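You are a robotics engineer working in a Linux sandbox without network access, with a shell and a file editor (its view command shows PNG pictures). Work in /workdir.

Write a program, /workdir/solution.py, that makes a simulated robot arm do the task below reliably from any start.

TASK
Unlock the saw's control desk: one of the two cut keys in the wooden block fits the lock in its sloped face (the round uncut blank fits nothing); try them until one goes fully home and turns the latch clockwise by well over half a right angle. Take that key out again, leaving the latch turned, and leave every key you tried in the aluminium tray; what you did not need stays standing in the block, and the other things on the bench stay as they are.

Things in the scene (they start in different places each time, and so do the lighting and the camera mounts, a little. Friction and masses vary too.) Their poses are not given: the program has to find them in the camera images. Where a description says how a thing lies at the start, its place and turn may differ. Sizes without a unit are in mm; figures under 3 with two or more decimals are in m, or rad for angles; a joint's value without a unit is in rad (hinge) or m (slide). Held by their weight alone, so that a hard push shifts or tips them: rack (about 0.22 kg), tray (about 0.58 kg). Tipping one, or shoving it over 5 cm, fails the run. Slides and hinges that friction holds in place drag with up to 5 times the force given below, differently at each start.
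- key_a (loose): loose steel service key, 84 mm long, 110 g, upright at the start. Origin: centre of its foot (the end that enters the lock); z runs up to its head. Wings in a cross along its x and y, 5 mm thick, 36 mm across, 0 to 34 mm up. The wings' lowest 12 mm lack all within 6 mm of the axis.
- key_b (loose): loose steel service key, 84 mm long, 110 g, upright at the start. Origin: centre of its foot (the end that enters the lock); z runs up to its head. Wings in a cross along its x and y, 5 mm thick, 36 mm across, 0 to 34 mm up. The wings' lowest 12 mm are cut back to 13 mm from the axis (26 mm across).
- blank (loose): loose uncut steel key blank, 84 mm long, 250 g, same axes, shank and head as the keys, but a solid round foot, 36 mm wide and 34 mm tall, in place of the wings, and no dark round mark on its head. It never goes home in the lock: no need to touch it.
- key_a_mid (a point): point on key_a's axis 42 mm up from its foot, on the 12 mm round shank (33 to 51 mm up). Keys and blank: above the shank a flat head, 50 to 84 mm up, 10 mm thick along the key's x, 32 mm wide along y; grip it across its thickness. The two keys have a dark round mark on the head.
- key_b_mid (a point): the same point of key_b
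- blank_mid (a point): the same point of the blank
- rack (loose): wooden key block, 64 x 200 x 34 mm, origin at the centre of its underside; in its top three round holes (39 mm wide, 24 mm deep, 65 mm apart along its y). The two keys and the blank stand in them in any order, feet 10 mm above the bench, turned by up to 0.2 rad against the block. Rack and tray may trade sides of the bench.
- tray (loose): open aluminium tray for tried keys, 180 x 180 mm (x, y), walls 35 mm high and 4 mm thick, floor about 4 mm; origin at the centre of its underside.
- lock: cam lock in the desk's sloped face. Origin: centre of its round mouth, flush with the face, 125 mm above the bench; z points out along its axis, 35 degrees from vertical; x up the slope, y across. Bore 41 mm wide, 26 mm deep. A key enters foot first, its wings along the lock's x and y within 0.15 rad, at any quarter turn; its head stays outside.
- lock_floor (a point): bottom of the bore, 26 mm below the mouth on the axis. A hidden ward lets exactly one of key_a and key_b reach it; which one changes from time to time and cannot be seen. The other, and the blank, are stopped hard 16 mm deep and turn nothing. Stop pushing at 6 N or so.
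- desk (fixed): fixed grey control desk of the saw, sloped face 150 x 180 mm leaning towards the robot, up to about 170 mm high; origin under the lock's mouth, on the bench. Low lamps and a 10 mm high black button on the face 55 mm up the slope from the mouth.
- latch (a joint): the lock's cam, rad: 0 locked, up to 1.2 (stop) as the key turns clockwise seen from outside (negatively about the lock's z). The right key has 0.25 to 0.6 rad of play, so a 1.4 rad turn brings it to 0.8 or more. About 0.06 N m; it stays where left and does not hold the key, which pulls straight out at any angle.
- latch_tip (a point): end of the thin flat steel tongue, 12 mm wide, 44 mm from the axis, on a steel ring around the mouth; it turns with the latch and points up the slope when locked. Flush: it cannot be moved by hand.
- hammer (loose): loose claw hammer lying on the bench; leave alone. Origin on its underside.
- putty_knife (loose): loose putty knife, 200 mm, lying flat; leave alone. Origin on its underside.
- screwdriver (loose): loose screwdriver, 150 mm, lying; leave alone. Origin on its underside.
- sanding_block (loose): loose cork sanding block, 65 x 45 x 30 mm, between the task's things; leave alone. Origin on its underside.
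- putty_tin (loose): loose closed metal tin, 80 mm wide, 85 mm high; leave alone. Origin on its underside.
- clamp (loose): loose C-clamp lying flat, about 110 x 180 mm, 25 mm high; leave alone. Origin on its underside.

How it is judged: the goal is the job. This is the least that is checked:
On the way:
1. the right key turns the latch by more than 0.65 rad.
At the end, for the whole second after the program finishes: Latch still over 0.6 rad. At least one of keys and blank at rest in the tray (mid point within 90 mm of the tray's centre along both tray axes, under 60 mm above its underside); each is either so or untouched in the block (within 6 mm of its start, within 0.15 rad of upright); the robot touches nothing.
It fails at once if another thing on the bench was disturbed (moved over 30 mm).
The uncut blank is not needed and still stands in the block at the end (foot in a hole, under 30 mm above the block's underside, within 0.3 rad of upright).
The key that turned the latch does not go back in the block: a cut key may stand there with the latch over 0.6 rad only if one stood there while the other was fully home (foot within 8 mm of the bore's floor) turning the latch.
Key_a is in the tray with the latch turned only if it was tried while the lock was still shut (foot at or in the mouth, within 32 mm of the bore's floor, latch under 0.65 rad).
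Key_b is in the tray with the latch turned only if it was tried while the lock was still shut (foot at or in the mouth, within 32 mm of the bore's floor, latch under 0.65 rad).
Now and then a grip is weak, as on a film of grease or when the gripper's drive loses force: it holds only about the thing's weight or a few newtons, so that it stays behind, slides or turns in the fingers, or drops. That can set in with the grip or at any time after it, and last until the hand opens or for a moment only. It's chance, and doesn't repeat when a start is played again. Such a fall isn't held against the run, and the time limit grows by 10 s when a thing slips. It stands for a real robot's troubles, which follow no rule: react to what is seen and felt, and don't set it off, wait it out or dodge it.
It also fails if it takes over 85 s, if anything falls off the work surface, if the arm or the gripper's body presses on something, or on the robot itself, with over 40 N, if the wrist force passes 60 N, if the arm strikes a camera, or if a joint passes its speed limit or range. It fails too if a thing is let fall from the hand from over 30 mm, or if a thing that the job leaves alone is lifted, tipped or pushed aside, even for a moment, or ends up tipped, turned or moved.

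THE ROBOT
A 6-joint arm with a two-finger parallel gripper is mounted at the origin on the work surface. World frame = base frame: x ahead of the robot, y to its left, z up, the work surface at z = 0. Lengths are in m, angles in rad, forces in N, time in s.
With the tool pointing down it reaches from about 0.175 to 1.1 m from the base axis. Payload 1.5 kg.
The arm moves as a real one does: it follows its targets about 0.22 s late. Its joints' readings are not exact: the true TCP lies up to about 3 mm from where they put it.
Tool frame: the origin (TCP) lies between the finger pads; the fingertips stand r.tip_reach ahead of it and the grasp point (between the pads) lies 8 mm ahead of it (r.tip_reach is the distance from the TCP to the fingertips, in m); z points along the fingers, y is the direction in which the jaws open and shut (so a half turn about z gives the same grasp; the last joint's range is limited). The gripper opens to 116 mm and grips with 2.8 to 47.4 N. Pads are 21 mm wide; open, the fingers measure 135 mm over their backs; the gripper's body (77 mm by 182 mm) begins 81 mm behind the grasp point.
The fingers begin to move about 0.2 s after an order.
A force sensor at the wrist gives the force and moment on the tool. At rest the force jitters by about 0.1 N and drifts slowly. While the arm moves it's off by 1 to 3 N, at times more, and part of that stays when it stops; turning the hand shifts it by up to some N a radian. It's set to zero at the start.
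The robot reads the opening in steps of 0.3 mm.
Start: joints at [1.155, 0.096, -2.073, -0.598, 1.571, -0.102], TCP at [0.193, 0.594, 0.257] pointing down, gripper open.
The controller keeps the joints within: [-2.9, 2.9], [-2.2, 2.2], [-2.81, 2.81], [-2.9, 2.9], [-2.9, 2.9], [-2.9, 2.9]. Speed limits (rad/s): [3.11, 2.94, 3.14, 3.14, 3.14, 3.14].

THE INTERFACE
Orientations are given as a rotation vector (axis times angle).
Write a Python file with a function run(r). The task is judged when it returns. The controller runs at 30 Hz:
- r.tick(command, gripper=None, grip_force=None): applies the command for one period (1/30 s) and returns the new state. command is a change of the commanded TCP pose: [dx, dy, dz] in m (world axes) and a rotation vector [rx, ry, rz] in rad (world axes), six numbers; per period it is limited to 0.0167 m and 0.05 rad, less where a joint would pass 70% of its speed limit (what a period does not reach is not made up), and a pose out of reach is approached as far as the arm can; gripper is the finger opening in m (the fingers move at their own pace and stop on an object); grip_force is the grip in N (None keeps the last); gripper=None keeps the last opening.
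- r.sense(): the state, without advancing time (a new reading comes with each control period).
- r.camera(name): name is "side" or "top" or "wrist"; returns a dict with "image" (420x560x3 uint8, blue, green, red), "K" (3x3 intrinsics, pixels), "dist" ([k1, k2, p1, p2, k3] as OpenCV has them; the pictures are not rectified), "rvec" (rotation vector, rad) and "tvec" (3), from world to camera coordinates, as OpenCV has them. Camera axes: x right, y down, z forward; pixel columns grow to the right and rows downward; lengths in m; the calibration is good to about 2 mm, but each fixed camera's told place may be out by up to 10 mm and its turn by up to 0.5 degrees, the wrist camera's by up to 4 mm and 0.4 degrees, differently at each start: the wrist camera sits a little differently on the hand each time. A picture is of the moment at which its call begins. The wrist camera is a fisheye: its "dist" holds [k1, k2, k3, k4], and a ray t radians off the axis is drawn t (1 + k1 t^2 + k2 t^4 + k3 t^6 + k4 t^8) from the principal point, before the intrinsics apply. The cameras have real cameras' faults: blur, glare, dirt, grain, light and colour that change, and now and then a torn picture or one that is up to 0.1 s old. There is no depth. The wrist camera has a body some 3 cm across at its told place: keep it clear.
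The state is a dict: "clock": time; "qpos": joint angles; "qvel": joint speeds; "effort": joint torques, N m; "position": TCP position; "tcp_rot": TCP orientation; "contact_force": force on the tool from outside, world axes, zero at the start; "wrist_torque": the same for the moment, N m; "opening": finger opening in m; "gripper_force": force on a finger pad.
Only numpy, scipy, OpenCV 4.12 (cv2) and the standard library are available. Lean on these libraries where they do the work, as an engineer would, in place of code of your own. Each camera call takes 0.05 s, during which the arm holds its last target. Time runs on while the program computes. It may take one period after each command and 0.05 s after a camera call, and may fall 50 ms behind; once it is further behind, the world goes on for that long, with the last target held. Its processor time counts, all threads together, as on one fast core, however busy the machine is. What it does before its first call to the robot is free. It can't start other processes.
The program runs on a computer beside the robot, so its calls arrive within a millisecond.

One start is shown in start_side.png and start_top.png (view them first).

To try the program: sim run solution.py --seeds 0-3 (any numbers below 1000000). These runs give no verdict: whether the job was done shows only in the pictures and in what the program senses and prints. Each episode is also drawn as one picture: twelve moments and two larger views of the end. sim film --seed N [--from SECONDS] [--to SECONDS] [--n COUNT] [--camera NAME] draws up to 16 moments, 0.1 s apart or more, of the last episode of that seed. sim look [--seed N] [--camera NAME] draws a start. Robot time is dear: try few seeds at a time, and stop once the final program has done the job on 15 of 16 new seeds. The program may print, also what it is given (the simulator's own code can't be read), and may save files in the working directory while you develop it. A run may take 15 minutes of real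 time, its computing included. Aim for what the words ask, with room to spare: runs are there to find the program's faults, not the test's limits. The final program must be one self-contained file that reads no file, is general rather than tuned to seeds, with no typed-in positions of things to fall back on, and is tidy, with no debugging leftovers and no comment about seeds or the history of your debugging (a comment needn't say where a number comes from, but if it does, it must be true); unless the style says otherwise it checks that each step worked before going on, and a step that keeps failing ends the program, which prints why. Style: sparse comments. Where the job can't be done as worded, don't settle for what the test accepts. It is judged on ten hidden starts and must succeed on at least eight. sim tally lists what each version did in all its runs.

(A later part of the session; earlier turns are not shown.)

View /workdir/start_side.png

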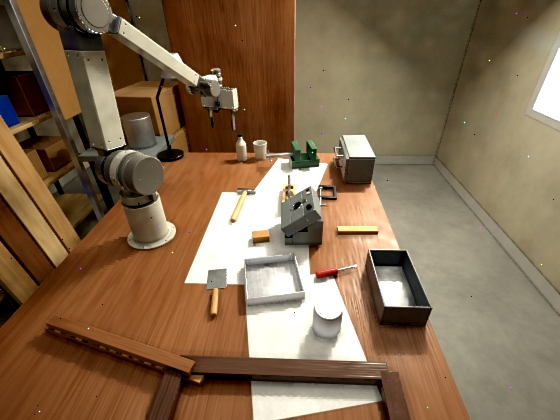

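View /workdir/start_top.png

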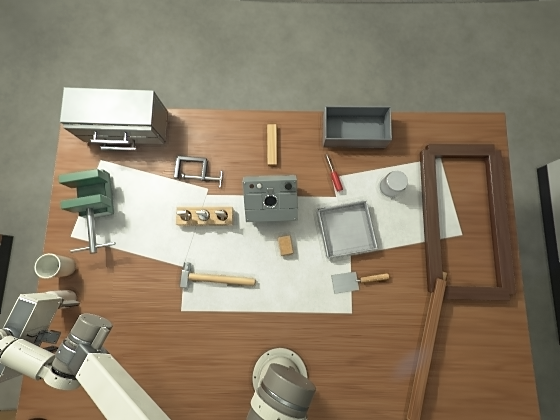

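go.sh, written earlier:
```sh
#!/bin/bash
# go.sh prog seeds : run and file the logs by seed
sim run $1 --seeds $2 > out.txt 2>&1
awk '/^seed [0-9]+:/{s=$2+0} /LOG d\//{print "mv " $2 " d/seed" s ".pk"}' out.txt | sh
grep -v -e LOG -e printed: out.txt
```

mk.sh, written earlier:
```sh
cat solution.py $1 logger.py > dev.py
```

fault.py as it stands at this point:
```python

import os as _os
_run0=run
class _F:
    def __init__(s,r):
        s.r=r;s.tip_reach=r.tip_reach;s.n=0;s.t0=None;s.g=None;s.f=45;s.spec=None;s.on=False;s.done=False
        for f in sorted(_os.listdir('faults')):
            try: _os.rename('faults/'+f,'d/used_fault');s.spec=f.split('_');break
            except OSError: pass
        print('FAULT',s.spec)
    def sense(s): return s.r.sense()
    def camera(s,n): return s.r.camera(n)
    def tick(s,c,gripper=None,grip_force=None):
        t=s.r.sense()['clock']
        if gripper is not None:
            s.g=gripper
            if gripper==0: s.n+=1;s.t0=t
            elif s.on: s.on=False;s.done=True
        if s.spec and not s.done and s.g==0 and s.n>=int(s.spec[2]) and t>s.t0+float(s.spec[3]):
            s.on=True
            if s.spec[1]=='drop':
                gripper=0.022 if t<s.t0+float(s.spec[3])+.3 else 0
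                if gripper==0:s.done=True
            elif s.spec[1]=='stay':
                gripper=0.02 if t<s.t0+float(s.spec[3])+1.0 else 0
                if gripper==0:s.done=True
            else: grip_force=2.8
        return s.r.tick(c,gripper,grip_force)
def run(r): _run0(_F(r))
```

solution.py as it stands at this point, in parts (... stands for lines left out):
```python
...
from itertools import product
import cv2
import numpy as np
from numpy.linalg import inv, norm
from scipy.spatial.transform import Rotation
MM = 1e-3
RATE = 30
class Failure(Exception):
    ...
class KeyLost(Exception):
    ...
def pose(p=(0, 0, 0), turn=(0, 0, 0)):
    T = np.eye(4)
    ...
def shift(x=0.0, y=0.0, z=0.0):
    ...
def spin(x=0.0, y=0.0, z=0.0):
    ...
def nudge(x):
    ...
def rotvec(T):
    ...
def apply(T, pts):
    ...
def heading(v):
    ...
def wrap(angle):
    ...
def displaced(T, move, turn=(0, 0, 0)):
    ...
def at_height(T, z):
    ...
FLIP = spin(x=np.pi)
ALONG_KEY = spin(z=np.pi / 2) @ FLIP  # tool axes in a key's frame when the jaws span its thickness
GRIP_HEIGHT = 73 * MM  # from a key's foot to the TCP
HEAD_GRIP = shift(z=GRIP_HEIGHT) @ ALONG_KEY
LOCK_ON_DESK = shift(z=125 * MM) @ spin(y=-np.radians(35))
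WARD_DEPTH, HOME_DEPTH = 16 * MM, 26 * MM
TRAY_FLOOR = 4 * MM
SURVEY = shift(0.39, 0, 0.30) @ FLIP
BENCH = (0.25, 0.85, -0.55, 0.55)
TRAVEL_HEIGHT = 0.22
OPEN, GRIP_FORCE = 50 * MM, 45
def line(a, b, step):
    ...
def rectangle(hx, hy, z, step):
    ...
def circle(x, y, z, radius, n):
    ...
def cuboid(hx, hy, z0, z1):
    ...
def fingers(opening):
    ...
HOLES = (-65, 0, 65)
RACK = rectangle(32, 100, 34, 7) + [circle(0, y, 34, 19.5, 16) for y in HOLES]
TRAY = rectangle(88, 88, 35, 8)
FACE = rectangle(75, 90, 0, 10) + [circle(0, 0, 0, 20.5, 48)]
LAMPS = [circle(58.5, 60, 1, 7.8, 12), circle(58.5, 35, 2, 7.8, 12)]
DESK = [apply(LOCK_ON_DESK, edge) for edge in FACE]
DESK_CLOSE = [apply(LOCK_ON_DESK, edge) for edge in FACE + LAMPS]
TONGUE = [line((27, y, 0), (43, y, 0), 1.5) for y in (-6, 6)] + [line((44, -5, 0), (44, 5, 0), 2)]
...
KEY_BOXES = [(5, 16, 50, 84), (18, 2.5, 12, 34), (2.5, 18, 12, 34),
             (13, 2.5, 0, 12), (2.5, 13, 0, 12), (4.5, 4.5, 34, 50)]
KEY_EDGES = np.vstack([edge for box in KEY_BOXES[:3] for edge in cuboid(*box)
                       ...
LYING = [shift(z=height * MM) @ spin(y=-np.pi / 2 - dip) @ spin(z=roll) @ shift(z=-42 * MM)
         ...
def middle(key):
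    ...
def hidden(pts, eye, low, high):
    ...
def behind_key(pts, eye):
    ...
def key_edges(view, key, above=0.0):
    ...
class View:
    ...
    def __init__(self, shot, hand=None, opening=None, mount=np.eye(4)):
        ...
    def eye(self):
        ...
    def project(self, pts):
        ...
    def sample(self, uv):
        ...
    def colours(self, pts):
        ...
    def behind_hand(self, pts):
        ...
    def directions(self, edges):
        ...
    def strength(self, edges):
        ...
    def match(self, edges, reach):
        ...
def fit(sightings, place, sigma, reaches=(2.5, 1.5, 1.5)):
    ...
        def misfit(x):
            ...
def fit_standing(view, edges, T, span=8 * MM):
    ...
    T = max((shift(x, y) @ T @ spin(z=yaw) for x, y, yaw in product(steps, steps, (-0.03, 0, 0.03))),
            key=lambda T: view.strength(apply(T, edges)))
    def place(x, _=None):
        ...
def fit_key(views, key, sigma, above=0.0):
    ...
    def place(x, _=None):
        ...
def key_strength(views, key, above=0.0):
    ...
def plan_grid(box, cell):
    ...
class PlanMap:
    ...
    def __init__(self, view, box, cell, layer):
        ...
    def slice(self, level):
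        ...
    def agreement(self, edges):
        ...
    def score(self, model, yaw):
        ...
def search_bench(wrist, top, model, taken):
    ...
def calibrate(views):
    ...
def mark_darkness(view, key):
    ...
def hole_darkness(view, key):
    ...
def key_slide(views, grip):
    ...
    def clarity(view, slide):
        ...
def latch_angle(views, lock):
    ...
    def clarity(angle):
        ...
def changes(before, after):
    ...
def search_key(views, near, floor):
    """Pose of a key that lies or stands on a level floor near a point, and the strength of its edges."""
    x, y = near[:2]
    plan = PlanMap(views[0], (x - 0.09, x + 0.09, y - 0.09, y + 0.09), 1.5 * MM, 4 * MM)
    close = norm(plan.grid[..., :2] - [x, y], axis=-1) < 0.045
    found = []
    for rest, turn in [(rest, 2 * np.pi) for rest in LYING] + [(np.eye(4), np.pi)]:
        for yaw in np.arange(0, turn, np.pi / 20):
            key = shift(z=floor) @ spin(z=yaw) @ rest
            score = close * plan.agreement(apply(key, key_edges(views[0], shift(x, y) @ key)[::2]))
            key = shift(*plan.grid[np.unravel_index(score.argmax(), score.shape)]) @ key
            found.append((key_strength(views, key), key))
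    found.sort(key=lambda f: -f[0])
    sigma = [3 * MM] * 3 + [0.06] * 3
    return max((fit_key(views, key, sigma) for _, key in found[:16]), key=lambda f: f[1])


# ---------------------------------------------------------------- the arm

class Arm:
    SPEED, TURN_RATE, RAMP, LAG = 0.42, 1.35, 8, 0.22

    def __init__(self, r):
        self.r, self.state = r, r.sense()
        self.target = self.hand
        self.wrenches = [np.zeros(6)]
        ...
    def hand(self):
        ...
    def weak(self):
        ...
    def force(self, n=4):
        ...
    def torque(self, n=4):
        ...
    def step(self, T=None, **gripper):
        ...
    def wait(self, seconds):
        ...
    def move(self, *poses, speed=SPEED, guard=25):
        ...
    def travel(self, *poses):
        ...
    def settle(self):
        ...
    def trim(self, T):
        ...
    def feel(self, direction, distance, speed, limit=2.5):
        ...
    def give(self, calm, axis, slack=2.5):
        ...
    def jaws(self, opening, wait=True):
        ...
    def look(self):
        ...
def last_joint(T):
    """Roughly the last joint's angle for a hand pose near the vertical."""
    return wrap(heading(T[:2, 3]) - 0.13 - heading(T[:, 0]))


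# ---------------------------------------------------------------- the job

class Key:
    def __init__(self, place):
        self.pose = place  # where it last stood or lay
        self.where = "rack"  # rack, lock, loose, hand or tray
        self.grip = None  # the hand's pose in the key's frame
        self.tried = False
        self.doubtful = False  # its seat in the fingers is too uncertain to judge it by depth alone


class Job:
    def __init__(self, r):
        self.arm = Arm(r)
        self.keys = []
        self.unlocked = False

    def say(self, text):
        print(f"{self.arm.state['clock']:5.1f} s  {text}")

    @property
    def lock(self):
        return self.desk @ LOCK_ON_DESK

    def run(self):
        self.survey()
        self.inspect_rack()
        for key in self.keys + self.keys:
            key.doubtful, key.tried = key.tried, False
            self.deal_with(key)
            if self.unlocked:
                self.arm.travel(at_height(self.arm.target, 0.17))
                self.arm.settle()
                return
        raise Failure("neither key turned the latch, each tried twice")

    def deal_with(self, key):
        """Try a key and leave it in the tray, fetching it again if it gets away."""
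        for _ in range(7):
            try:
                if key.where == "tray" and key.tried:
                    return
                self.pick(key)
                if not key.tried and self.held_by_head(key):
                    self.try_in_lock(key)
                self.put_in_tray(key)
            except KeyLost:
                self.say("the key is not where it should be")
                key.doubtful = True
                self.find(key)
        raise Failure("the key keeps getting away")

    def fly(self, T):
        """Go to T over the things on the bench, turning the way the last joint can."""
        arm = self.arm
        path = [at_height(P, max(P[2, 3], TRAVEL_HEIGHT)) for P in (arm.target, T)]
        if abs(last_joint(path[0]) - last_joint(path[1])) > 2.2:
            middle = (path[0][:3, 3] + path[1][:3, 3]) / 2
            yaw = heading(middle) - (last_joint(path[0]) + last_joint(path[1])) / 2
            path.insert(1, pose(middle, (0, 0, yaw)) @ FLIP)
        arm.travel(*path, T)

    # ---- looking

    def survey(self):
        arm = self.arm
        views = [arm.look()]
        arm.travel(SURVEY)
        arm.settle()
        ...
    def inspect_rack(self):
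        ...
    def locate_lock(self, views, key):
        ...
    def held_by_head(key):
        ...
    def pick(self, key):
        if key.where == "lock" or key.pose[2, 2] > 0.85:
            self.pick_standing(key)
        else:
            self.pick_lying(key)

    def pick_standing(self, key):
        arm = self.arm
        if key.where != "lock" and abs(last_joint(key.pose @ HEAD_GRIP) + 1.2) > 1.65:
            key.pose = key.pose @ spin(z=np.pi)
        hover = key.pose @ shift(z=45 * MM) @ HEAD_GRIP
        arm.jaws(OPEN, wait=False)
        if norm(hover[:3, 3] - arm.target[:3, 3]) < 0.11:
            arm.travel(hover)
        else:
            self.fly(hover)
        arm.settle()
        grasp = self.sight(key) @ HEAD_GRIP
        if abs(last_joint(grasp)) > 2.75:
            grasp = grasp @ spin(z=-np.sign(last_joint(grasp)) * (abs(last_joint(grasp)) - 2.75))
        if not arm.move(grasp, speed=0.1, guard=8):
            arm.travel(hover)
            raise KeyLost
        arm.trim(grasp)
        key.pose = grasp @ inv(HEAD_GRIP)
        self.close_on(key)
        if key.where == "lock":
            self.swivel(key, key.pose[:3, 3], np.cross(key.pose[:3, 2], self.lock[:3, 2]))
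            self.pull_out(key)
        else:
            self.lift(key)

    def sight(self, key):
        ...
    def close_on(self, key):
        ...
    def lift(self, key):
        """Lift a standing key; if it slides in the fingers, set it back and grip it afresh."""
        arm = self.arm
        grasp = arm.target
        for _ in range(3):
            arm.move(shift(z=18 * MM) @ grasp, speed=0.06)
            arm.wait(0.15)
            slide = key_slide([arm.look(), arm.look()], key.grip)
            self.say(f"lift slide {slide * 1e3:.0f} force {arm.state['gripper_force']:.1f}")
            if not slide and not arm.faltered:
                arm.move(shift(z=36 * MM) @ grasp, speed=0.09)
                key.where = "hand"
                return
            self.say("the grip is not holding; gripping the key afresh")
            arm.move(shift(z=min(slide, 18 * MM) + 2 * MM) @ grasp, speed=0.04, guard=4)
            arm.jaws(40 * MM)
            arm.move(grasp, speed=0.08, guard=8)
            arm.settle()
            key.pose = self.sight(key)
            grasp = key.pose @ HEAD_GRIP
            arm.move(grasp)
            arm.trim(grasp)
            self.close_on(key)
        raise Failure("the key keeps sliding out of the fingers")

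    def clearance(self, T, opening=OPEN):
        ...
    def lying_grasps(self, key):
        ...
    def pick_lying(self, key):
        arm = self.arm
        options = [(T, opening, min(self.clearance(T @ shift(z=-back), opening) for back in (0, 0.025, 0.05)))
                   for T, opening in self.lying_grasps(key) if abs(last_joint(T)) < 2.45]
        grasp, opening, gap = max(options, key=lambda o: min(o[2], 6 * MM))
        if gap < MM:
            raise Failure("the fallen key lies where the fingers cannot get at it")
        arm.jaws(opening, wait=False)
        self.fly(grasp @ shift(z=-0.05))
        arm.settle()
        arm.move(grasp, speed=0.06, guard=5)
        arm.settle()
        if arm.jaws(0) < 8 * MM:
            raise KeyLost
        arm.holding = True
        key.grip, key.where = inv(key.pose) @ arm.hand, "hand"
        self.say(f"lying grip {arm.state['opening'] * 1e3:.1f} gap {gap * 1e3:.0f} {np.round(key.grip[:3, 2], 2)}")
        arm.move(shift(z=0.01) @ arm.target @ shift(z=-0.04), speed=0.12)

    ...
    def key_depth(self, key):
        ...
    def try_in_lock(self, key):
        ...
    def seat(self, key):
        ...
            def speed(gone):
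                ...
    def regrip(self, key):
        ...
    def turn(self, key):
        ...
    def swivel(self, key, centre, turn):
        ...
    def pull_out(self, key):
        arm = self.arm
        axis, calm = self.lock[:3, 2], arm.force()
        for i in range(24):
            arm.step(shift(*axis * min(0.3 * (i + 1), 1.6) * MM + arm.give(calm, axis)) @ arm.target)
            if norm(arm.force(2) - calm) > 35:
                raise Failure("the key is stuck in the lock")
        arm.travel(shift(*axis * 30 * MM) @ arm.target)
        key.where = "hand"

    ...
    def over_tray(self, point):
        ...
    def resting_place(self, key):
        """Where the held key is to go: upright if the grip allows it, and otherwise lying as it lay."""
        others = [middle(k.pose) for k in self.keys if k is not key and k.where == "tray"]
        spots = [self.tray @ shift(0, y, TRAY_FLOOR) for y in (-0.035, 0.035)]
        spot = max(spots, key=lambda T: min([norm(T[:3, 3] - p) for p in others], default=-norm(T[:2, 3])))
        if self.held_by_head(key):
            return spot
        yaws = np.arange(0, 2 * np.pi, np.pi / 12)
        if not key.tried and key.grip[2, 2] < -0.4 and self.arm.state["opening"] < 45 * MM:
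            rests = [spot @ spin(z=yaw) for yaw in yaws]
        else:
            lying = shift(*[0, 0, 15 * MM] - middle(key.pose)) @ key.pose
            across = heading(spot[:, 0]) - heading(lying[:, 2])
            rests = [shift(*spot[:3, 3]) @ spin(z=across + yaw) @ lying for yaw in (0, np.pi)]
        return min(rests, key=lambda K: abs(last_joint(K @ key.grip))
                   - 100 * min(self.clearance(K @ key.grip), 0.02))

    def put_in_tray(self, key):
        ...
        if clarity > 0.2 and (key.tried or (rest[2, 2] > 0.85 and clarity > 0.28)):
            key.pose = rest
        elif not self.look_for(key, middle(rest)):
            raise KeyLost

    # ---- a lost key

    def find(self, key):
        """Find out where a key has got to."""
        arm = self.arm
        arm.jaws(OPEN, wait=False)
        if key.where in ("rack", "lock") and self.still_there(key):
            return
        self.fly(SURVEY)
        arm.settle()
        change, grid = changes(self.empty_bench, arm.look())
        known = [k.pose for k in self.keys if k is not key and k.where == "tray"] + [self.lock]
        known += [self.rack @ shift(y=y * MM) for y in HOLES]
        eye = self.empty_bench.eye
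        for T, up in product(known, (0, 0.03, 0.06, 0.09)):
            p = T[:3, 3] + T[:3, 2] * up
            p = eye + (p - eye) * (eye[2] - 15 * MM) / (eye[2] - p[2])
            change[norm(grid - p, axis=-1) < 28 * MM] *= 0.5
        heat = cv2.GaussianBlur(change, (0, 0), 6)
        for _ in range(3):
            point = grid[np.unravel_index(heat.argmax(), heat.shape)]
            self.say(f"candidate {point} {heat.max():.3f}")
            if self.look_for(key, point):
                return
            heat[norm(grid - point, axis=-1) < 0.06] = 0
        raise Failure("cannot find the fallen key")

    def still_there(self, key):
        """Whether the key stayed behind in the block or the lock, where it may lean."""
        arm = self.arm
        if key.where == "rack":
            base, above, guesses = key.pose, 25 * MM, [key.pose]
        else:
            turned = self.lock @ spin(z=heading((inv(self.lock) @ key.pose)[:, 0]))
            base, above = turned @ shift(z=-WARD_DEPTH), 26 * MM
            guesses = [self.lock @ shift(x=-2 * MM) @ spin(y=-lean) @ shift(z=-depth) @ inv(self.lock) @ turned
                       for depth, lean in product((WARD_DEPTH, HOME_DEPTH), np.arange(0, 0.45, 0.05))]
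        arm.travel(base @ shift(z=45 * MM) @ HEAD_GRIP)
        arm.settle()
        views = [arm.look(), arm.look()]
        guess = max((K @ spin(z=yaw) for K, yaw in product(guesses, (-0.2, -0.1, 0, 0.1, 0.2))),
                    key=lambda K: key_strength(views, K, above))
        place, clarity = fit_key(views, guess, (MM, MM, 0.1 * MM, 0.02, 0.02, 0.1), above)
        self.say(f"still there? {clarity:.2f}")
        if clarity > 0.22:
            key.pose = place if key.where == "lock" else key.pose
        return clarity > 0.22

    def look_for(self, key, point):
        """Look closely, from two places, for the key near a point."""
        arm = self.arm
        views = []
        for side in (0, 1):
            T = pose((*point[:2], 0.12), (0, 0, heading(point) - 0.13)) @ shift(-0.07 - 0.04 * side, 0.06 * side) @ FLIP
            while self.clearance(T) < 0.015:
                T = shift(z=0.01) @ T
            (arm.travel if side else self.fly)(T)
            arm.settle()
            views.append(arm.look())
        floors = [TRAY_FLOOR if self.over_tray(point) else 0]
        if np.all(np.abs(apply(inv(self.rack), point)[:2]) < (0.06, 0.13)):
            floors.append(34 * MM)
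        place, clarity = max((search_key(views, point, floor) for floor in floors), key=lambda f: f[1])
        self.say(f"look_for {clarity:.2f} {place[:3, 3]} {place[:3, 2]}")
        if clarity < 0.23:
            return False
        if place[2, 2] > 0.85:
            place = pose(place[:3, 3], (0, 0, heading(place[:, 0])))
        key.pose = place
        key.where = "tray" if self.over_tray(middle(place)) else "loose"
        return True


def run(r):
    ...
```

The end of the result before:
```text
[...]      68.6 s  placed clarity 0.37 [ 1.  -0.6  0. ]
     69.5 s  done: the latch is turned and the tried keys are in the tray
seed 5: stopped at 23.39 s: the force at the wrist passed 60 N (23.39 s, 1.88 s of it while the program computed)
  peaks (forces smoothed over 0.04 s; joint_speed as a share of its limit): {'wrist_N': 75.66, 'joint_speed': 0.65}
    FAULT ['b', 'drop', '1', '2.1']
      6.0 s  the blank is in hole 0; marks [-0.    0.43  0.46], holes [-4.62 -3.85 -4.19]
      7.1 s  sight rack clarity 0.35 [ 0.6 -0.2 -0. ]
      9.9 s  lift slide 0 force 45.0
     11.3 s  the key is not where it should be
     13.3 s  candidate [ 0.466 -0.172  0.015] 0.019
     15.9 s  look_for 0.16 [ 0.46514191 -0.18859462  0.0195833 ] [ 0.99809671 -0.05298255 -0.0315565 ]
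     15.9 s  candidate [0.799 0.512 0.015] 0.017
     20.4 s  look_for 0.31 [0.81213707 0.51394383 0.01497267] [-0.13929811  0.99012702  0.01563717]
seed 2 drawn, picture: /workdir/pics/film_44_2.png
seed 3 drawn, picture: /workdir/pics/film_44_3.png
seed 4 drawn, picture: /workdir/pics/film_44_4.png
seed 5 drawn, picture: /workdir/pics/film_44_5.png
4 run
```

```bash
cd /workdir; sim film --seed 5 --from 10.4 --to 13.4 --n 12 --camera top; python3 -c "
import cv2,numpy as np,pickle
sh=[c for n,s,c in pickle.load(open('d/seed5.pk','rb'))[1] if n=='wrist']
cv2.imwrite('m1.png',np.hstack([cv2.resize(sh[i]['image'][100:230,300:440],None,fx=5,fy=5,interpolation=cv2.INTER_CUBIC) for i in (2,12)]))"
```

View /workdir/m1.png

View /workdir/pics/film_44_5.png

```text
picture: /workdir/pics/part_0_5.png
```

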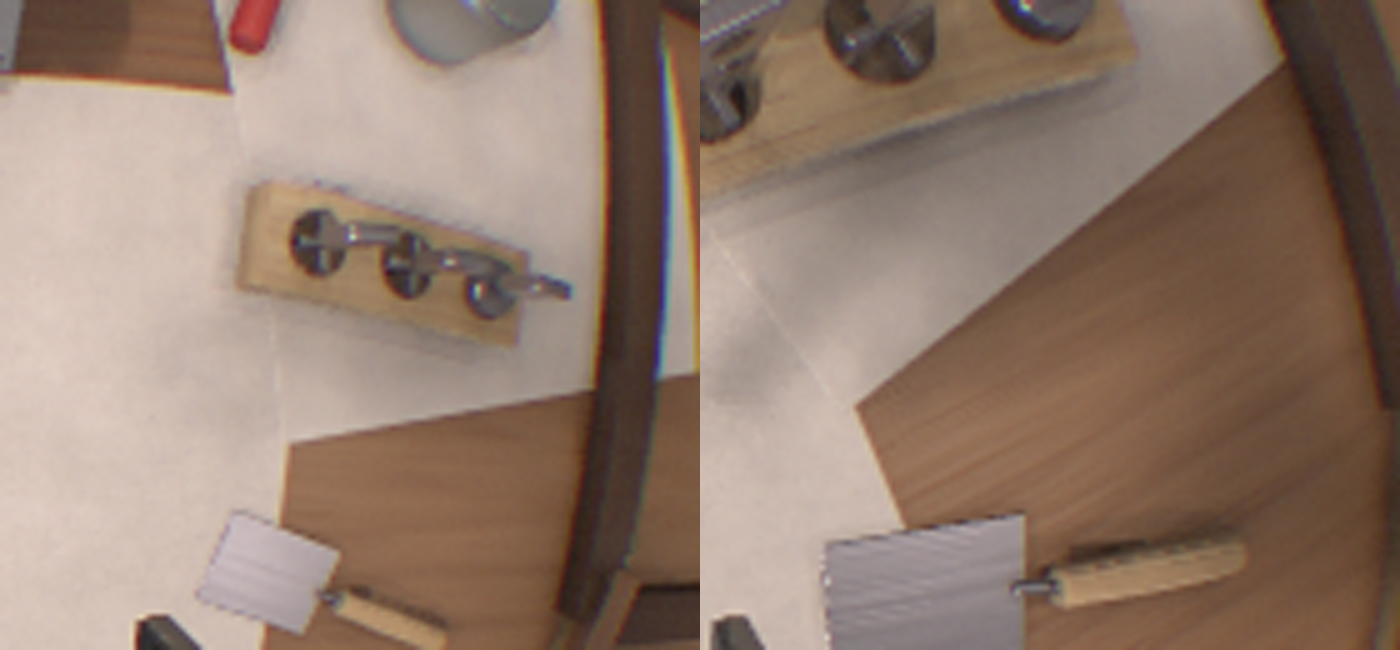

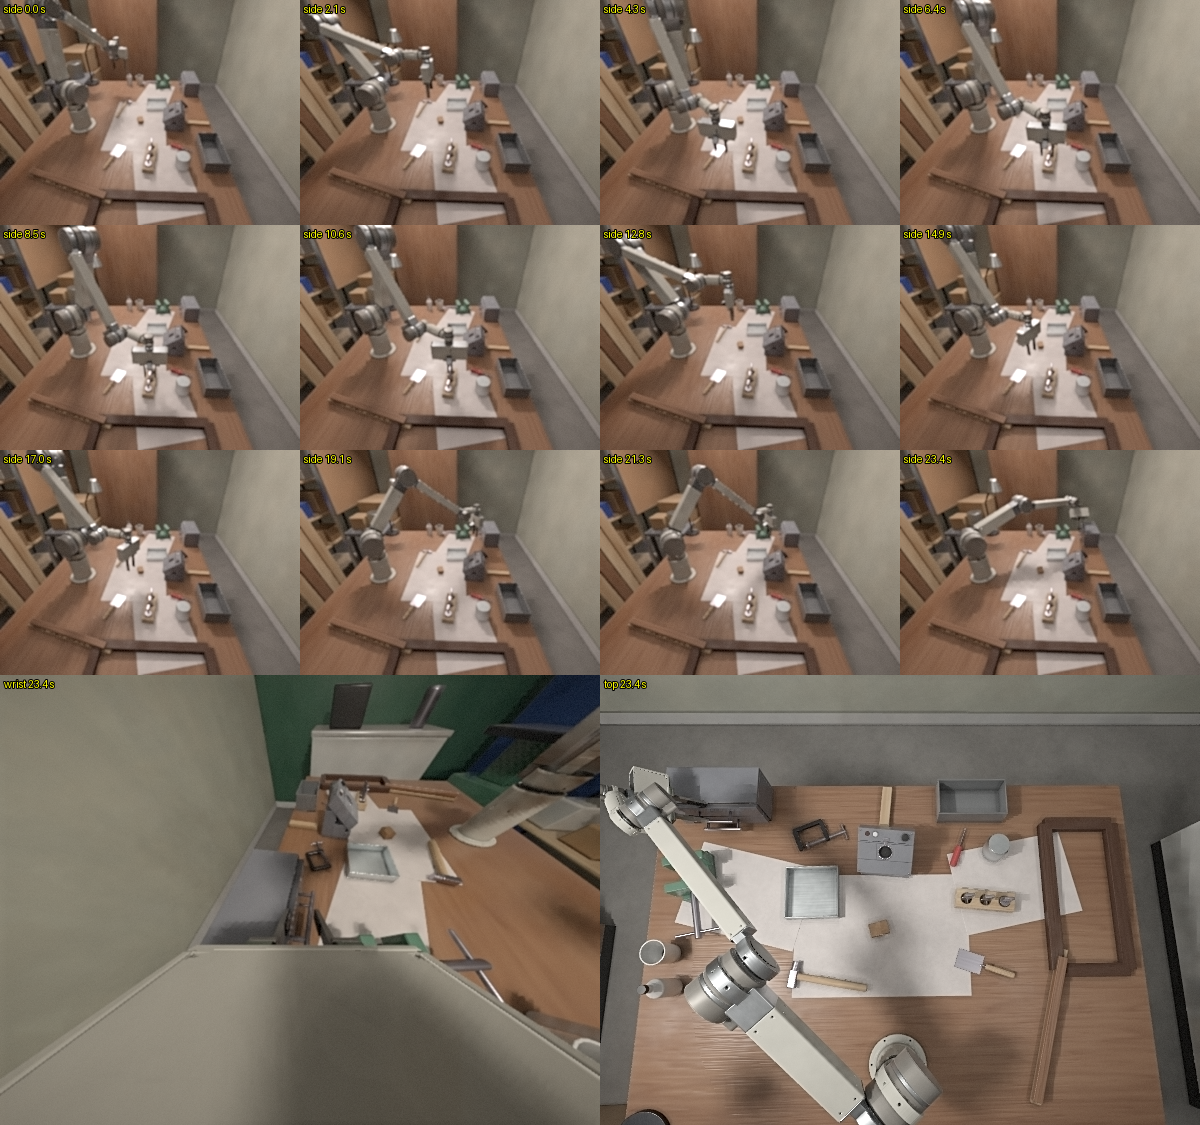

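```bash
cd /workdir; cat > e5.py <<'E'
exec(open('ed.py').read())
rep('''        self.pose = place  # where it last stood or lay
        self.where = "rack"  # rack, lock, loose, hand or tray
''','''        self.pose = place  # how it last stood or lay
        self.where = "rack"  # and where: rack, lock, tray or loose
''')
rep('''                key.where = "hand"
                return''','''                return''')
rep('''        key.grip, key.where = inv(key.pose) @ arm.hand, "hand"''','''        key.grip = inv(key.pose) @ arm.hand''')
rep('''        arm.travel(shift(*axis * 30 * MM) @ arm.target)
        key.where = "hand"
''','''        arm.travel(shift(*axis * 30 * MM) @ arm.target)
''')
rep('''        if norm(hover[:3, 3] - arm.target[:3, 3]) < 0.11:
            arm.travel(hover)
        else:
            self.fly(hover)
''','''        self.approach(hover)
''')
rep('''    # ---- looking
''','''    def approach(self, T):
        near = norm(T[:3, 3] - self.arm.target[:3, 3]) < 0.11 and norm(rotvec(T @ inv(self.arm.target))) < 1
        (self.arm.travel if near else self.fly)(T)
        self.arm.settle()

    # ---- looking
''')
rep('''        self.approach(hover)
        arm.settle()
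''','''        self.approach(hover)
''')
between("    def find(self","    def still_there",'''    def find(self, key):
        """Find out where a key has got to."""
        arm = self.arm
        lost_at = arm.hand[:3, 3]
        arm.jaws(OPEN, wait=False)
        seated = key.where in ("rack", "lock")
        near_seat = norm((lost_at - middle(key.pose))[:2]) < 0.08
        if seated and near_seat and self.still_there(key):
            return
        self.approach(SURVEY)
        change, grid = changes(self.empty_bench, arm.look())
        change[norm((grid - lost_at)[..., :2], axis=-1) > 0.3] = 0
        expected = [k.pose for k in self.keys if k is not key and k.where == "tray"] + [self.lock]
        expected += [self.rack @ shift(y=y * MM) for y in HOLES]
        eye, muted = self.empty_bench.eye, np.zeros(change.shape, bool)
        for T, up in product(expected, (0, 0.03, 0.06, 0.09)):
            p = T[:3, 3] + T[:3, 2] * up
            muted |= norm(grid - eye - (p - eye) * (eye[2] - 15 * MM) / (eye[2] - p[2]), axis=-1) < 28 * MM
        heat = cv2.GaussianBlur(np.where(muted, change / 2, change), (0, 0), 6)
        for _ in range(3):
            point = grid[np.unravel_index(heat.argmax(), heat.shape)]
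            self.say(f"candidate {point} {heat.max():.3f}")
            if heat.max() < 0.035:
                break
            if self.look_for(key, point):
                return
            heat[norm(grid - point, axis=-1) < 0.06] = 0
        if not (seated and not near_seat and self.still_there(key)):
            raise Failure("cannot find the fallen key")

''')
rep('''        arm.travel(base @ shift(z=45 * MM) @ HEAD_GRIP)
        arm.settle()
''','''        self.approach(base @ shift(z=45 * MM) @ HEAD_GRIP)
''')
rep('''            (arm.travel if side else self.fly)(T)
            arm.settle()
''','''            self.approach(T)
''')
rep('''        if clarity < 0.23:
''','''        others = [self.blank] + [k.pose for k in self.keys if k is not key]
        if clarity < 0.23 or any(norm(middle(place) - middle(K)) < 20 * MM for K in others):
''')
rep('''        if key.where == "lock" or key.pose[2, 2] > 0.85:
            self.pick_standing(key)
''','''        if key.where == "tray":
            key.where = "loose"
        if key.where == "lock" or key.pose[2, 2] > 0.85:
            self.pick_standing(key)
''')
rep("SPEED, TURN_RATE, RAMP, LAG = 0.42, 1.35, 8, 0.22","SPEED, TURN_RATE, RAMP = 0.42, 1.42, 8")
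rep('''        if self.held_by_head(key):
            return spot
''','''        if self.held_by_head(key):
            return min((spot @ spin(z=yaw) for yaw in (0, -np.pi / 2)),
                       key=lambda K: norm(rotvec(K @ key.grip @ inv(self.arm.target))))
''')
save()
E
python3 e5.py
cat > fault.py <<'E'

import os as _os
_run0=run
class _F:
    def __init__(s,r):
        s.r=r;s.tip_reach=r.tip_reach;s.t0=None;s.g=None;s.spec=None;s.on=False;s.done=False
        for f in sorted(_os.listdir('faults')):
            try: _os.rename('faults/'+f,'d/used_fault');s.spec=f.split('_',3);break
            except OSError: pass
        print('FAULT',s.spec)
        if s.spec:
            m=getattr(Job,s.spec[3])
            def w(*a):
                if s.t0 is None:s.t0=r.sense()['clock']+float(s.spec[2])
                return m(*a)
            setattr(Job,s.spec[3],w)
    def sense(s): return s.r.sense()
    def camera(s,n): return s.r.camera(n)
    def tick(s,c,gripper=None,grip_force=None):
        t=s.r.sense()['clock']
        if gripper is not None:
            s.g=gripper
            if gripper>0 and s.on: s.on=False;s.done=True
        if s.t0 and not s.done and s.g==0 and t>=s.t0:
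            s.on=True
            if s.spec[1]=='weak': grip_force=2.8
            else:
                gripper={'drop':.022,'stay':.015}[s.spec[1]] if t<s.t0+{'drop':.3,'stay':1.}[s.spec[1]] else 0
                if gripper==0:s.done=True
        return s.r.tick(c,gripper,grip_force)
def run(r): _run0(_F(r))
E
sh mk.sh fault.py; touch faults/{a_stay_0_pull_out,b_weak_0_seat,c_weak_0.5_turn,d_stay_0_pull_out};  ./go.sh dev.py 2-5 | grep -v -e drawn -e marks;  touch faults/{a_stay_0_pull_out,b_weak_0_seat,c_drop_1.2_seat};  ./go.sh dev.py 9,16,18 | grep -v -e drawn -e marks
```

```text
seed 2: ran (42.27 s, 1.28 s of it while the program computed)
  peaks (forces smoothed over 0.04 s; joint_speed as a share of its limit): {'wrist_N': 31.12, 'joint_speed': 0.69}
    FAULT ['a', 'stay', '0', 'pull_out']
      7.0 s  sight rack clarity 0.36 [ 0.3  0.1 -0. ]
      9.9 s  lift slide 0 force 45.0
     12.3 s  lock slide 0
     17.9 s  the key stops 26.6 mm deep
     21.0 s  turned 1.77 rad against 0.28 N m, stop felt: True, tongue seen at 1.24 rad
     22.4 s  the key is not where it should be
     23.3 s  still there? 0.37
     25.3 s  sight lock clarity 0.36 [-0.2  0.7  0. ]
     37.2 s  placed clarity 0.20 [ 1.  -0.5  0. ]
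     39.4 s  look_for 0.28 [ 0.54209185 -0.29299893  0.00409772] [0.02373068 0.0071257  0.99969299]
     41.0 s  done: the latch is turned and the tried keys are in the tray
seed 3: ran (31.82 s, 0.53 s of it while the program computed)
  peaks (forces smoothed over 0.04 s; joint_speed as a share of its limit): {'wrist_N': 9.9, 'joint_speed': 0.65}
    FAULT ['b', 'weak', '0', 'seat']
      7.1 s  sight rack clarity 0.39 [ 0.2  0.3 -0. ]
     10.0 s  lift slide 0 force 45.0
     12.4 s  lock slide 0
     18.0 s  the key stops 26.8 mm deep
     18.0 s  gripping the key afresh
     22.8 s  turned 1.73 rad against 0.12 N m, stop felt: True, tongue seen at 1.26 rad
     29.7 s  placed clarity 0.35 [-1.3 -0.5  0.1]
     30.5 s  done: the latch is turned and the tried keys are in the tray
seed 4: ran (36.41 s, 0.49 s of it while the program computed)
  peaks (forces smoothed over 0.04 s; joint_speed as a share of its limit): {'wrist_N': 10.47, 'joint_speed': 0.54}
    FAULT ['c', 'weak', '0.5', 'turn']
      7.1 s  sight rack clarity 0.42 [ 0.2  1.1 -0. ]
     10.0 s  lift slide 0 force 45.0
     12.5 s  lock slide 0
     18.3 s  the key stops 27.4 mm deep
     20.4 s  turned 0.91 rad against 0.01 N m, stop felt: False, tongue seen at 0.08 rad
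     21.6 s  gripping the key afresh
     26.9 s  turned 1.95 rad against 0.40 N m, stop felt: False, tongue seen at 1.14 rad
     34.2 s  placed clarity 0.39 [-0.8  1.4 -0.1]
     35.1 s  done: the latch is turned and the tried keys are in the tray
seed 5: ran (36.17 s, 0.62 s of it while the program computed)
  peaks (forces smoothed over 0.04 s; joint_speed as a share of its limit): {'wrist_N': 9.93, 'joint_speed': 0.66}
    FAULT ['d', 'stay', '0', 'pull_out']
      7.0 s  sight rack clarity 0.36 [ 0.3  0.4 -0. ]
     10.1 s  lift slide 0 force 45.0
     12.8 s  lock slide 0
     18.5 s  the key stops 27.2 mm deep
     21.6 s  turned 1.75 rad against 0.22 N m, stop felt: True, tongue seen at 1.20 rad
     23.0 s  the key is not where it should be
     23.9 s  still there? 0.42
     24.9 s  sight lock clarity 0.41 [-0.2  0.4 -0. ]
     34.0 s  placed clarity 0.38 [-0.7  0.7 -0.1]
     34.9 s  done: the latch is turned and the tried keys are in the tray
4 run
seed 9: ran (35.39 s, 0.53 s of it while the program computed)
  peaks (forces smoothed over 0.04 s; joint_speed as a share of its limit): {'wrist_N': 9.06, 'joint_speed': 0.38}
    FAULT ['c', 'drop', '1.2', 'seat']
      7.0 s  sight rack clarity 0.40 [-0.4 -0.1 -0. ]
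      9.8 s  lift slide 0 force 45.0
     12.5 s  lock slide 0
     14.9 s  the key catches -1.0 mm deep
     16.8 s  the key catches -2.6 mm deep
     19.3 s  the key catches -1.3 mm deep
     21.9 s  the key catches 1.4 mm deep
     23.7 s  the key catches -1.6 mm deep
     25.8 s  the key catches -2.7 mm deep
     28.3 s  the key catches -2.4 mm deep
     30.8 s  the key catches -3.3 mm deep
     33.8 s  the key catches -2.8 mm deep
     34.1 s  stopped: the key does not enter the lock
seed 16: ran (31.54 s, 2.76 s of it while the program computed)
  peaks (forces smoothed over 0.04 s; joint_speed as a share of its limit): {'wrist_N': 7.36, 'joint_speed': 0.49}
    FAULT ['a', 'stay', '0', 'pull_out']
      7.1 s  sight rack clarity 0.32 [ 0.2 -0.1 -0. ]
      9.9 s  lift slide 0 force 45.0
     12.5 s  lock slide 0
     16.8 s  the key stops 16.5 mm deep
     18.1 s  the key is not where it should be
     19.1 s  still there? 0.21
     21.2 s  candidate [0.589 0.056 0.015] 0.138
     23.7 s  look_for 0.23 [ 0.56264001 -0.0092752   0.02612259] [ 0.02019424  0.96747609 -0.25215511]
     23.7 s  candidate [0.64  0.023 0.015] 0.081
     26.9 s  look_for 0.23 [ 6.38107746e-01  8.07143978e-03 -2.13145961e-04] [0.02519726 0.00926003 0.99963961]
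     26.9 s  candidate [ 0.586 -0.004  0.015] 0.044
     29.5 s  look_for 0.18 [ 0.65509987 -0.04204213  0.02487032] [-0.9595878   0.14289901 -0.24242756]
     29.5 s  stopped: cannot find the fallen key
seed 18: ran (55.33 s, 0.53 s of it while the program computed)
  peaks (forces smoothed over 0.04 s; joint_speed as a share of its limit): {'wrist_N': 10.83, 'joint_speed': 0.54}
    FAULT ['b', 'weak', '0', 'seat']
      7.1 s  sight rack clarity 0.33 [ 0.2 -0.2 -0. ]
     10.0 s  lift slide 0 force 45.0
     12.4 s  lock slide 0
     16.7 s  the key stops 17.2 mm deep
     16.7 s  gripping the key afresh
     22.1 s  turned 1.95 rad against -0.05 N m, stop felt: False, tongue seen at 0.06 rad
     28.8 s  placed clarity 0.34 [ 0.2 -0.8  0.1]
     31.6 s  sight rack clarity 0.30 [ 0.6 -0.5  0. ]
     34.7 s  lift slide 0 force 45.0
     37.4 s  lock slide 0
     43.0 s  the key stops 27.1 mm deep
     46.2 s  turned 1.77 rad against 0.27 N m, stop felt: True, tongue seen at 1.20 rad
     53.2 s  placed clarity 0.37 [0.3 0.2 0.1]
     54.0 s  done: the latch is turned and the tried keys are in the tray
3 run
```

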